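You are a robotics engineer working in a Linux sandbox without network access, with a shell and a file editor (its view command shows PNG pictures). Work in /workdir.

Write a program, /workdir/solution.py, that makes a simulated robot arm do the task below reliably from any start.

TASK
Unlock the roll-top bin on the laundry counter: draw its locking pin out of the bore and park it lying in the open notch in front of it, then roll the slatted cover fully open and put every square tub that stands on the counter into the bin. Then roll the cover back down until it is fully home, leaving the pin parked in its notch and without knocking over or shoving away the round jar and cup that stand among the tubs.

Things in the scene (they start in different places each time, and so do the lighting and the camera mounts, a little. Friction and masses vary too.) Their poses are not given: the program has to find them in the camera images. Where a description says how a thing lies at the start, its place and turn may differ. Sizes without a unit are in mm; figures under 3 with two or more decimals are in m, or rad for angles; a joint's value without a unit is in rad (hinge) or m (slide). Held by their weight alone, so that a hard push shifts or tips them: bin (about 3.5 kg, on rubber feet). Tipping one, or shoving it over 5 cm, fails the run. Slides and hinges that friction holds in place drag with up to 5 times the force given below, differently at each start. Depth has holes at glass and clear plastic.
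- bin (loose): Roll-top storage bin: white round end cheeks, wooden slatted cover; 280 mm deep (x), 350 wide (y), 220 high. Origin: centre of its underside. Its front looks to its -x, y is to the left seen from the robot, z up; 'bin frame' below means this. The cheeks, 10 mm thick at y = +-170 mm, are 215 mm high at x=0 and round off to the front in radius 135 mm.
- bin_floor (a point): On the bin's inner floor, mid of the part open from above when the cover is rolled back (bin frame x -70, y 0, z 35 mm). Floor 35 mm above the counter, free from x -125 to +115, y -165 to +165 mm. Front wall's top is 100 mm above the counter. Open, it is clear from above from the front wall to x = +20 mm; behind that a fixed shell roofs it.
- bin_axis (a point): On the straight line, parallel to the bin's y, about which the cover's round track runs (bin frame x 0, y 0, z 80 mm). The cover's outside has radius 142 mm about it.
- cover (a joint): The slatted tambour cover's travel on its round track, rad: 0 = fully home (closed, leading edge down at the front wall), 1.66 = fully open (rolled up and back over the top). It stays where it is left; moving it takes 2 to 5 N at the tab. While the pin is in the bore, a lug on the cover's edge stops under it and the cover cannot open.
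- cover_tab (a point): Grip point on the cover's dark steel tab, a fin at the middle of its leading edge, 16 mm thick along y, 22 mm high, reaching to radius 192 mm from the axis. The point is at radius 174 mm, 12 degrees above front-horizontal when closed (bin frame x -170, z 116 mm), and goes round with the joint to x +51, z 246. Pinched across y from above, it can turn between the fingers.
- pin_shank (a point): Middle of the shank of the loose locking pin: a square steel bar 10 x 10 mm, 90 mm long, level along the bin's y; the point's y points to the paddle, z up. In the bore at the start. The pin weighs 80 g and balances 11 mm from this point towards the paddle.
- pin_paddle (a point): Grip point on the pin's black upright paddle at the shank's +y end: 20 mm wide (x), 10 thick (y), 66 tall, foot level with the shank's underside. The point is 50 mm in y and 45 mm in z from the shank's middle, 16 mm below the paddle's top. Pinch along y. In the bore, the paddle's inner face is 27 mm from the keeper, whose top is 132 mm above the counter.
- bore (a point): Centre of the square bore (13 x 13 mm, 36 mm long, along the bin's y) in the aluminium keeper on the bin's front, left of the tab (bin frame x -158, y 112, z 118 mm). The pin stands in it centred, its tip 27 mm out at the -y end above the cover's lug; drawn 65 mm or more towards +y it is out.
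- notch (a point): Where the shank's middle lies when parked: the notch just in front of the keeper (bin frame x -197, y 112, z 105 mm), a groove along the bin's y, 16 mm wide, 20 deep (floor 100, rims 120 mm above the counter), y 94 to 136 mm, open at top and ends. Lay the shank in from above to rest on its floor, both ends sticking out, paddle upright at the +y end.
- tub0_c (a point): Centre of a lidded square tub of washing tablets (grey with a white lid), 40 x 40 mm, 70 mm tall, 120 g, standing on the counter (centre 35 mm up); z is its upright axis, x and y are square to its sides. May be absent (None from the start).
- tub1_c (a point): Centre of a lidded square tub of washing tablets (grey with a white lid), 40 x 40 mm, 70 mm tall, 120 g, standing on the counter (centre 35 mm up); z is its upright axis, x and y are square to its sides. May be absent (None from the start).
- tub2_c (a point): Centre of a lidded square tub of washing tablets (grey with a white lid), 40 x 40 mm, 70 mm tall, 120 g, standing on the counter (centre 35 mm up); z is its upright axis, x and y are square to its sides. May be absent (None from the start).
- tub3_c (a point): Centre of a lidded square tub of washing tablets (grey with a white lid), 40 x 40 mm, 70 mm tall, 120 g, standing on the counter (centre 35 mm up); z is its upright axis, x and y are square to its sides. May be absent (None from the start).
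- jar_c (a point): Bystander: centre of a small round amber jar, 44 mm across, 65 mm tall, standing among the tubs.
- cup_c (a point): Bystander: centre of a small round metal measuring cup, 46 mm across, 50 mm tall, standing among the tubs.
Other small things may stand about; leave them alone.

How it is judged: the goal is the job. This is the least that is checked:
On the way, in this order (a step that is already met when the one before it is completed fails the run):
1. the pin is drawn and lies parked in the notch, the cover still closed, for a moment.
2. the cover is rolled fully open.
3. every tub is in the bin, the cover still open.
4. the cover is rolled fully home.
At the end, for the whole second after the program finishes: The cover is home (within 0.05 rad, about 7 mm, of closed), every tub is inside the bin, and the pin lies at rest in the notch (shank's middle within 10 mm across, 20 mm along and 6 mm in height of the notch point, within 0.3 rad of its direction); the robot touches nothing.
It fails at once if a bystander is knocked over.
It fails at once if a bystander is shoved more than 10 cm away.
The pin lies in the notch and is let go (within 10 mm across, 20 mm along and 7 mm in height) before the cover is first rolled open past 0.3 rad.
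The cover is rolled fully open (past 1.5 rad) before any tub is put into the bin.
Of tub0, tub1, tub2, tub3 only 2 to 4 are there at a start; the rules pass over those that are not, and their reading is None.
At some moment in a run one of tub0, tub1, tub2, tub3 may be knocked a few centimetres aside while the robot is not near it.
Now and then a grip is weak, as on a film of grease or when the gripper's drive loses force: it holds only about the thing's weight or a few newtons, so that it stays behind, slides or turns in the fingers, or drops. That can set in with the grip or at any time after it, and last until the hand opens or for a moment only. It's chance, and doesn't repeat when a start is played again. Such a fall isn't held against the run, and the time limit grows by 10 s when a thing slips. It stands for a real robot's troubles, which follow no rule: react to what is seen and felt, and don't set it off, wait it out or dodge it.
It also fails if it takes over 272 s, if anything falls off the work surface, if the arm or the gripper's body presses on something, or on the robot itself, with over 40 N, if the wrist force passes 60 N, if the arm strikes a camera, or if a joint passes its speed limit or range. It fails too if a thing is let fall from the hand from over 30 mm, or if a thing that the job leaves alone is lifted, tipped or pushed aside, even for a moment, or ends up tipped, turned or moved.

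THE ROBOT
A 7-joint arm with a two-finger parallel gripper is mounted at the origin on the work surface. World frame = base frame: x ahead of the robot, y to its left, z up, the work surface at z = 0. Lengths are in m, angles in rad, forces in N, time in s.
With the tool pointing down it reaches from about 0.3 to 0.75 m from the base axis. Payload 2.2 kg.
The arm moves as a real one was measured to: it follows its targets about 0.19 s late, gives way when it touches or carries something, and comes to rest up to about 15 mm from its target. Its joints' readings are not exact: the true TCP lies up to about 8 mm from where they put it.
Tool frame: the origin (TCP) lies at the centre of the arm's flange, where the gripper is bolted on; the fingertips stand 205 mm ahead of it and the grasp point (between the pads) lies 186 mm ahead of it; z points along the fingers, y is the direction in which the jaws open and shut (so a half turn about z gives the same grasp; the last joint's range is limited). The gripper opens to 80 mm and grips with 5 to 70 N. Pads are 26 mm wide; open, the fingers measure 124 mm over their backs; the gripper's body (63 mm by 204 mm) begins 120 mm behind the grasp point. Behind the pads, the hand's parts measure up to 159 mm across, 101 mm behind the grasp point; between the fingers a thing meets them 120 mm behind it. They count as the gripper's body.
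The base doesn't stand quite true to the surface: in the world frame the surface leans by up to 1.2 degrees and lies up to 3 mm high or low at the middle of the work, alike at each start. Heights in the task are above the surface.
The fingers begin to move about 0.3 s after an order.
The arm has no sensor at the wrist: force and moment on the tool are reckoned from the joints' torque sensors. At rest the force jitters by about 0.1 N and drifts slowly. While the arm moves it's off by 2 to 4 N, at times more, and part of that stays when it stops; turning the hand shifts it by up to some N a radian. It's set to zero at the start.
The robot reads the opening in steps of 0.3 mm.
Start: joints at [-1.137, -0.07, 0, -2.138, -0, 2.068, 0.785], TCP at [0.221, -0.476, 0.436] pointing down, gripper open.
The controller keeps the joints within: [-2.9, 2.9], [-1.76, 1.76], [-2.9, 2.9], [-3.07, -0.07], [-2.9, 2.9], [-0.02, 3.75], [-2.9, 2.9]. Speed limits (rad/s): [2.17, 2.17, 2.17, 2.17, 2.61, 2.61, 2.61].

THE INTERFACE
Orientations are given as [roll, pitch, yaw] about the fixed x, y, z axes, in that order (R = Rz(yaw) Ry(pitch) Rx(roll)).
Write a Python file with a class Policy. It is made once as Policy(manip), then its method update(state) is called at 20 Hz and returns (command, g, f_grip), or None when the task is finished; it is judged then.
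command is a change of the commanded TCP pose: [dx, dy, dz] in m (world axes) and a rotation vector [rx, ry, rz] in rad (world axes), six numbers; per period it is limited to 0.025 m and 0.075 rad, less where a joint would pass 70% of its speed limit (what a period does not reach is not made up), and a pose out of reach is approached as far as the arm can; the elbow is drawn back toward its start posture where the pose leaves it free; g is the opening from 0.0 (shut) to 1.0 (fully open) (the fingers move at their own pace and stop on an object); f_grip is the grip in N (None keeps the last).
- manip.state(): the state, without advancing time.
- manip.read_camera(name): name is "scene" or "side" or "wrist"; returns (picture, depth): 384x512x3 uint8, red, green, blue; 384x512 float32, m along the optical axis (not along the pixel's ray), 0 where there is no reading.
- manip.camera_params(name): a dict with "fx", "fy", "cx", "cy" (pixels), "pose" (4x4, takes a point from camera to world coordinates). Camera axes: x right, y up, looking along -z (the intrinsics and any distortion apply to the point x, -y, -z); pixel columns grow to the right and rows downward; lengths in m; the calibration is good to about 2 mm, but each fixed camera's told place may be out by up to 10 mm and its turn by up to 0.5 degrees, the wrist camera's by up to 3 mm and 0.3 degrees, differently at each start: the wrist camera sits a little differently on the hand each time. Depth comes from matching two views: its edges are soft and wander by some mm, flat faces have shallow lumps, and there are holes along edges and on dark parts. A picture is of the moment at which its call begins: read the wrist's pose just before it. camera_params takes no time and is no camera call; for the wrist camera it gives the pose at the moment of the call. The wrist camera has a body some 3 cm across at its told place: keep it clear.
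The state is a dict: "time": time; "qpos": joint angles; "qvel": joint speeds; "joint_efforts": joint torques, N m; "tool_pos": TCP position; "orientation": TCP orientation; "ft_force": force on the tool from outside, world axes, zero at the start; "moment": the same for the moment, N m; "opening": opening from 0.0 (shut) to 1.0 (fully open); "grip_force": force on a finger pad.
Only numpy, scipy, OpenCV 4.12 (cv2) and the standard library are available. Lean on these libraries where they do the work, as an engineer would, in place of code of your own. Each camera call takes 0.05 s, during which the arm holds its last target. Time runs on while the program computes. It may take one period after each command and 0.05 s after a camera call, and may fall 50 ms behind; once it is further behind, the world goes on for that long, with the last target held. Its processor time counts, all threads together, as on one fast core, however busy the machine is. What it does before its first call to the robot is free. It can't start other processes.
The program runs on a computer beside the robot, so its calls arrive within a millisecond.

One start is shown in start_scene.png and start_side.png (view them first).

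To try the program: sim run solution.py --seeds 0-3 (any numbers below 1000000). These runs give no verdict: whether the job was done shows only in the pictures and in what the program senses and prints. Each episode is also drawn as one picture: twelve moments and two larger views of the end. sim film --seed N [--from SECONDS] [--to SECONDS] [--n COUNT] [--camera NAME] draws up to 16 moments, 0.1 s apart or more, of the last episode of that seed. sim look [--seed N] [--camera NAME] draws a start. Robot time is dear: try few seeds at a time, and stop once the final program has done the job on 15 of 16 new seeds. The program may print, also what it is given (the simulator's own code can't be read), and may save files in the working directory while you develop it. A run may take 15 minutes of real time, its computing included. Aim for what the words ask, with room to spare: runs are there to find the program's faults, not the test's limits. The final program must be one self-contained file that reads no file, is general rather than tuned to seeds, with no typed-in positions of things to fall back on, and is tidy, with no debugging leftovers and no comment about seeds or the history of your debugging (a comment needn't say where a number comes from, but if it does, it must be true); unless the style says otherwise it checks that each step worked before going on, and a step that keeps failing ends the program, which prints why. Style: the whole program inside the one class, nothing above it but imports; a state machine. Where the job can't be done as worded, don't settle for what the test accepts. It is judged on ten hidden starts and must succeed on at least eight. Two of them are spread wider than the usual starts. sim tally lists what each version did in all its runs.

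View /workdir/start_scene.png

View /workdir/start_side.png

```bash
cd /workdir; ls -la; sim --help; sim run --help; sim look --help; sim film --help; nproc; python3 -c "import sys,scipy,cv2,numpy;print(sys.version,scipy.__version__,cv2.__version__,numpy.__version__)"; python3 -c "import matplotlib"
```

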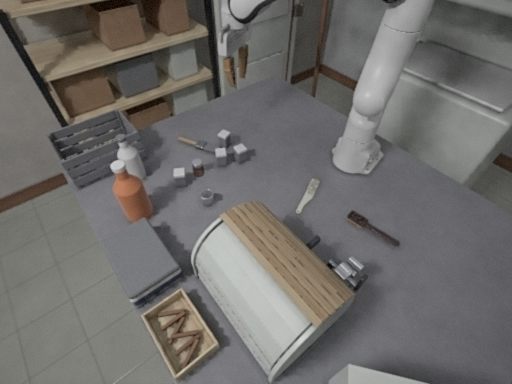

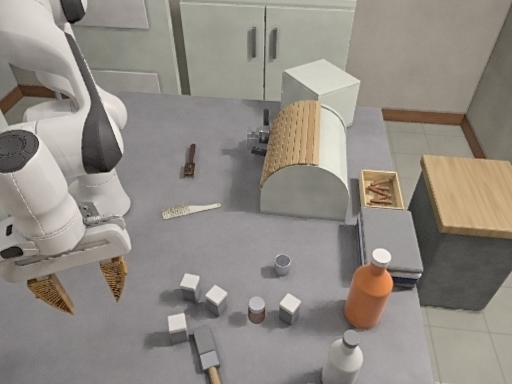

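```text
total 516
drwxr-xr-x  3 agent agent   4096 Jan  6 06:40 .
drwxr-xr-x 23 root  root    4096 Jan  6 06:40 ..
drwxr-xr-x  2 agent agent   4096 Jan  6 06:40 pics
-rw-r--r--  1 agent agent 264979 Jan  1  1970 start_scene.png
-rw-r--r--  1 agent agent 249282 Jan  1  1970 start_side.png
usage: sim [-h] {run,look,film,tally} ...

positional arguments:
  {run,look,film,tally}

options:
  -h, --help            show this help message and exit
usage: sim run [-h] [--seeds SEEDS] [--film] program

positional arguments:
  program

options:
  -h, --help     show this help message and exit
  --seeds SEEDS
  --film
usage: sim look [-h] [--seed SEED] [--camera CAMERA]

options:
  -h, --help       show this help message and exit
  --seed SEED
  --camera CAMERA
usage: sim film [-h] [--seed SEED] [--from START] [--to STOP] [--n N]
                [--camera CAMERA]

options:
  -h, --help       show this help message and exit
  --seed SEED
  --from START
  --to STOP
  --n N
  --camera CAMERA
4
3.13.15 (main, Aug  5 2026, 12:25:43) [GCC 15.3.0] 1.16.1 4.12.0 2.3.5
Traceback (most recent call last):
  File "<string>", line 1, in <module>
    import matplotlib
ModuleNotFoundError: No module named 'matplotlib'
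```

```bash
cd /workdir; for s in 1 2; do sim look --seed $s; done; sim look --seed 1 --camera wrist; ls pics; sim tally
```

```text
picture: /workdir/pics/look_1.png
picture: /workdir/pics/look_2.png
picture: /workdir/pics/look_3.png
look_1.png
look_2.png
look_3.png
no runs yet
```

View /workdir/pics/look_1.png

View /workdir/pics/look_2.png

View /workdir/pics/look_3.png

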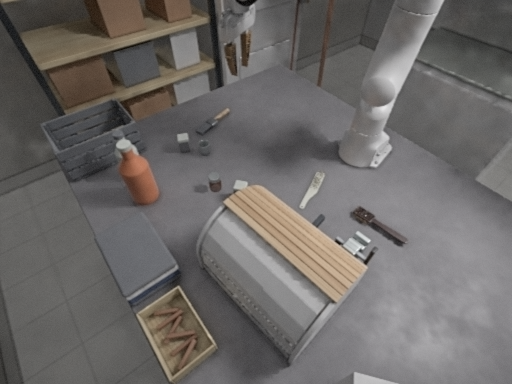

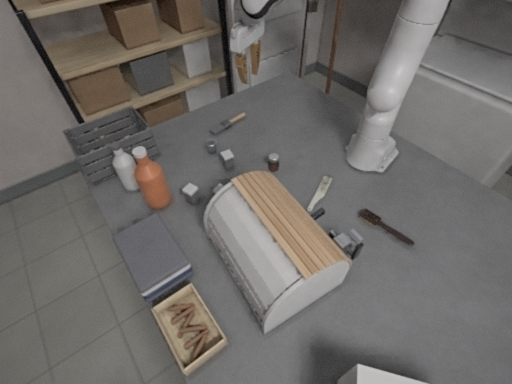

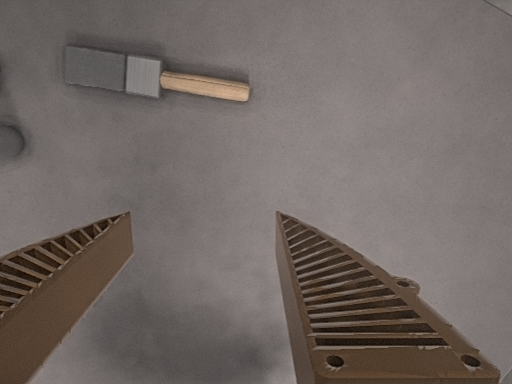

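```bash
mkdir -p /workdir/dev /workdir/data; cd /workdir; cat > dev/probe0.py <<'E'
import numpy as np, pickle, time, os
class Policy:
    def __init__(s,m):
        s.m=m
    def update(s,st):
        d={'st':st}
        for n in ('scene','side','wrist'):
            p=s.m.camera_params(n); d[n]=(p,)+tuple(s.m.read_camera(n))
            print(n,{k:np.round(v,4).tolist() for k,v in p.items()})
        print(st)
        pickle.dump(d,open('/workdir/data/p0_%d.pkl'%(time.time()*10),'wb'))
        return None
E
time sim run dev/probe0.py --seeds 0-1; ls data pics
```

```text
seed 0: ran (1.45 s)
  peaks (forces smoothed over 0.04 s; joint_speed as a share of its limit): {'wrist_N': 0.05, 'joint_speed': 0.0}
  printed:
    scene {'fx': 291.42, 'fy': 291.42, 'cx': 253.856, 'cy': 190.7207, 'pose': [[-0.8089, -0.4522, 0.3758, 0.8433], [0.588, -0.6257, 0.5126, 0.442], [0.0034, 0.6356, 0.772, 0.8372], [0.0, 0.0, 0.0, 1.0]]}
    side {'fx': 400.0484, 'fy': 400.0484, 'cx': 257.7086, 'cy': 196.2514, 'pose': [[0.9951, -0.074, 0.0651, 0.5786], [0.0983, 0.6998, -0.7075, -0.8586], [0.0068, 0.7105, 0.7037, 0.9139], [0.0, 0.0, 0.0, 1.0]]}
    wrist {'fx': 347.9881, 'fy': 347.9881, 'cx': 250.9837, 'cy': 189.2656, 'pose': [[-0.9079, 0.4083, 0.0952, 0.2264], [-0.4192, -0.8843, -0.2055, -0.5471], [0.0002, -0.2265, 0.974, 0.416], [0.0, 0.0, 0.0, 1.0]]}
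    {'time': 0.0, 'qpos': array([-1.13700129e+00, -6.83488566e-02,  2.87528368e-06, -2.13865229e+00,
           -1.19779730e-07,  2.06786879e+00,  7.85002957e-01]), 'qvel': array([-0.00368181, -0.00206211, -0.00293303, -0.0005159 ,  0.0016578 ,
            0.00524276,  0.00041493]), 'joint_efforts': array([-7.88281228e-03, -2.82401879e+01, -6.61657592e-02,  2.28334515e+01,
            5.60710634e-01,  2.42883616e+00,  2.75658364e-02]), 'tool_pos': array([ 0.2206951 , -0.4764309 ,  0.43516941]), 'orientation': array([ 3.14159234e+00,  2.43463535e-03, -1.13700132e+00]), 'ft_force': array([0., 0., 0.]), 'moment': array([-0.00316353, -0.00204629, -0.00475845]), 'grip_force': 0.0, 'opening': 0.9986086956521739}
seed 1: ran (1.45 s)
  peaks (forces smoothed over 0.04 s; joint_speed as a share of its limit): {'wrist_N': 0.05, 'joint_speed': 0.0}
  printed:
    scene {'fx': 291.42, 'fy': 291.42, 'cx': 253.856, 'cy': 190.7207, 'pose': [[-0.7886, -0.4751, 0.3902, 0.848], [0.6148, -0.6076, 0.5027, 0.4214], [-0.0018, 0.6364, 0.7713, 0.7951], [0.0, 0.0, 0.0, 1.0]]}
    side {'fx': 400.0484, 'fy': 400.0484, 'cx': 257.7086, 'cy': 196.2514, 'pose': [[0.9973, -0.0382, 0.0634, 0.5782], [0.0716, 0.7128, -0.6977, -0.8445], [-0.0186, 0.7003, 0.7136, 0.9287], [0.0, 0.0, 0.0, 1.0]]}
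    wrist {'fx': 347.9881, 'fy': 347.9881, 'cx': 250.9837, 'cy': 189.2656, 'pose': [[-0.9079, 0.4083, 0.0952, 0.2264], [-0.4192, -0.8843, -0.2055, -0.5471], [0.0002, -0.2265, 0.974, 0.416], [0.0, 0.0, 0.0, 1.0]]}
    {'time': 0.0, 'qpos': array([-1.13699939e+00, -6.83471202e-02,  2.32907325e-07, -2.13865417e+00,
            4.15459632e-07,  2.06787381e+00,  7.84999211e-01]), 'qvel': array([-0.00315458, -0.00072315,  0.00394566,  0.00260315,  0.00211037,
            0.00250604,  0.00144787]), 'joint_efforts': array([-6.97502058e-03, -2.82334331e+01, -6.29184650e-02,  2.28414924e+01,
            5.66727753e-01,  2.43143049e+00,  2.74600739e-02]), 'tool_pos': array([ 0.22069488, -0.47643133,  0.43516806]), 'orientation': array([-3.14159230e+00,  2.43324611e-03, -1.13699857e+00]), 'ft_force': array([0., 0., 0.]), 'moment': array([ 0.00469569, -0.01074351,  0.00317858]), 'grip_force': 0.0, 'opening': 0.9986086956521739}
2 run
data:
p0_17992176983.pkl
p0_17992176994.pkl

pics:
look_1.png
look_2.png
look_3.png

real	0m4.411s
user	0m0.039s
sys	0m0.004s
```

```bash
cd /workdir; cat > dev/lib.py <<'E'
import numpy as np, pickle, cv2, glob
from scipy.spatial.transform import Rotation as Rot
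np.set_printoptions(precision=4,suppress=True,linewidth=160)
def cloud(p,dep):
    v,u=np.mgrid[0:384,0:512]
    P=np.stack([(u-p['cx'])/p['fx']*dep,-(v-p['cy'])/p['fy']*dep,-dep],-1)
    T=np.array(p['pose']); return P@T[:3,:3].T+T[:3,3]
def top(P,C,x0,x1,y0,y1,res,z0=-0.02,z1=0.25):
    # image: up=+x, left=+y
    H=int((x1-x0)/res);W=int((y1-y0)/res)
    r=((x1-P[:,0])/res).astype(int);c=((y1-P[:,1])/res).astype(int)
    k=(r>=0)&(r<H)&(c>=0)&(c<W)&(P[:,2]<z1+0.05)
    o=np.argsort(P[k,2]); r=r[k][o];c=c[k][o]
    im=np.zeros((H,W,3),np.uint8);hm=im.copy()
    im[r,c]=C[k][o][:,::-1]
    hm[r,c]=cv2.applyColorMap(np.clip((P[k,2][o]-z0)/(z1-z0)*255,0,255).astype(np.uint8)[:,None],cv2.COLORMAP_TURBO)[:,0]
    return im,hm
E
cat > dev/a0.py <<'E'
from lib import *
rows=[]
for f in sorted(glob.glob('../data/p0*')):
    d=pickle.load(open(f,'rb')); st=d['st']
    R=Rot.from_euler('xyz',st['orientation']).as_matrix(); T=np.eye(4);T[:3,:3]=R;T[:3,3]=st['tool_pos']
    print(np.linalg.inv(T)@d['wrist'][0]['pose'])
    row=[]
    for n in ('scene','side'):
        p,im,dep=d[n]; P=cloud(p,dep)[dep>0]
        a,b=top(P,im[dep>0],0,1,-0.8,0.6,0.004); row+= [np.vstack([a,b])]
    rows.append(np.hstack(row))
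cv2.imwrite('../pics/a.png',cv2.resize(np.hstack(rows),None,fx=1.4,fy=1.4))
ims=[]
for n in ('scene','side','wrist'):
    p,im,dep=d[n]; c=cv2.applyColorMap(np.clip(dep/ (1.5 if n!='wrist' else .5)*255,0,255).astype(np.uint8),cv2.COLORMAP_TURBO);c[dep==0]=0
    ims.append(np.vstack([im[...,::-1],c]))
cv2.imwrite('../pics/b.png',np.hstack(ims))
E
cd dev; python3 a0.py
```

View /workdir/pics/a.png

View /workdir/pics/b.png

```text
[[-0.0012  0.9746  0.2241  0.0666]
 [ 1.      0.0013  0.      0.0246]
 [-0.0002  0.2241 -0.9746  0.0191]
 [ 0.      0.      0.      1.    ]]
[[-0.0012  0.9746  0.2241  0.0666]
 [ 1.      0.0013  0.      0.0246]
 [-0.0002  0.2241 -0.9746  0.0191]
 [ 0.      0.      0.      1.    ]]
```

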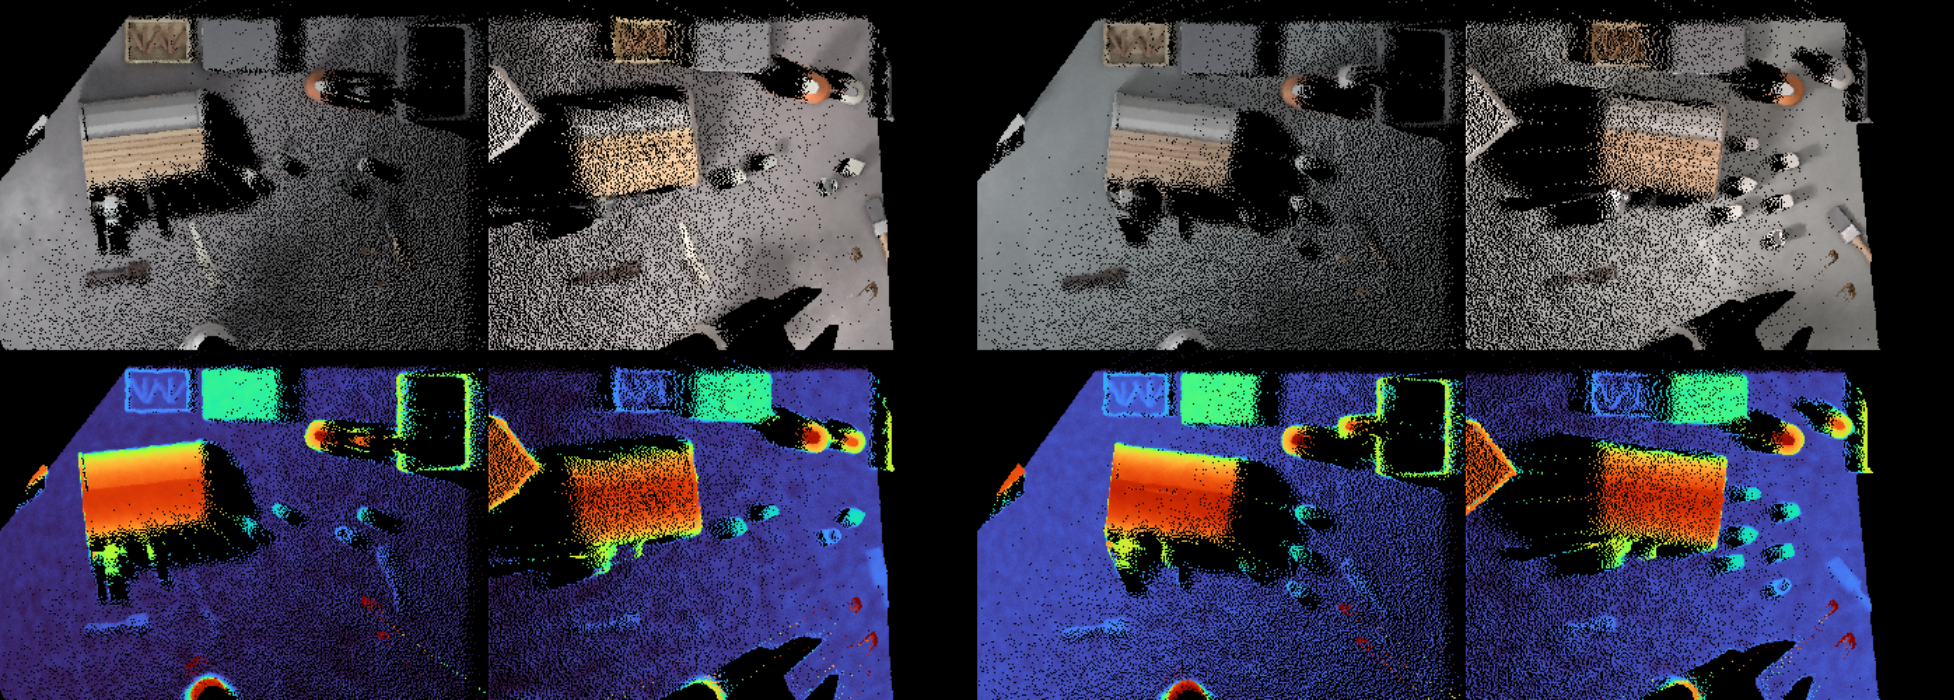

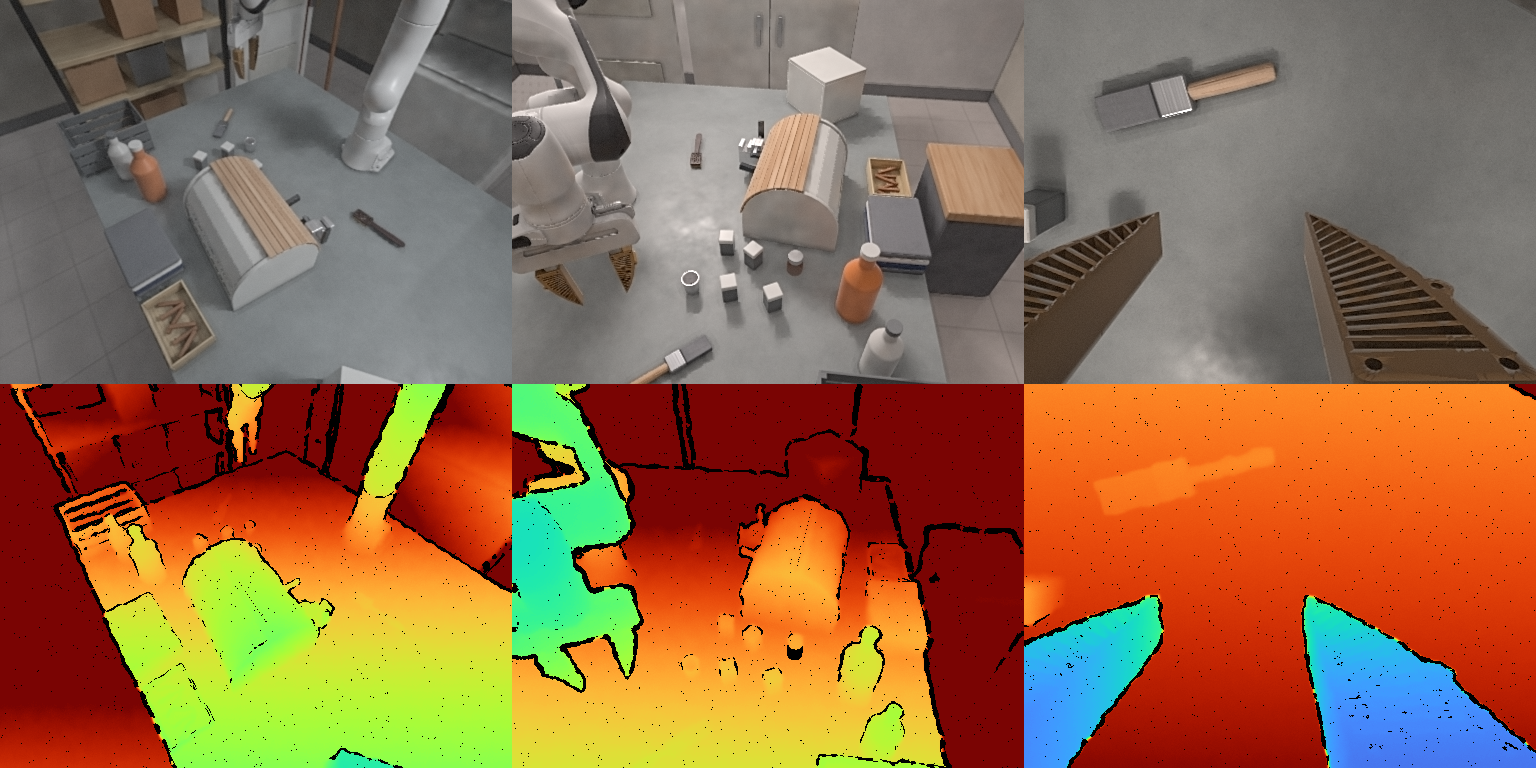

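```bash
cd /workdir; sed -i '/print/d' dev/probe0.py; sim run dev/probe0.py --seeds 2-13 >/dev/null; cd dev; cat > a1.py <<'E'
from lib import *
ims=[]
for f in sorted(glob.glob('../data/p0*')):
    d=pickle.load(open(f,'rb'))
    Ps=[];Cs=[]
    for n in ('scene','side'):
        p,im,dep=d[n]; Ps.append(cloud(p,dep)[dep>0]);Cs.append(im[dep>0])
    a,b=top(np.vstack(Ps),np.vstack(Cs),0.1,1,-0.7,0.55,0.0033); ims.append(a)
ims.append(ims[0]*0)
cv2.imwrite('../pics/a.png',np.vstack([np.hstack(ims[i:i+5]) for i in (0,5,10)]))
E
python3 a1.py
```

View /workdir/pics/a.png

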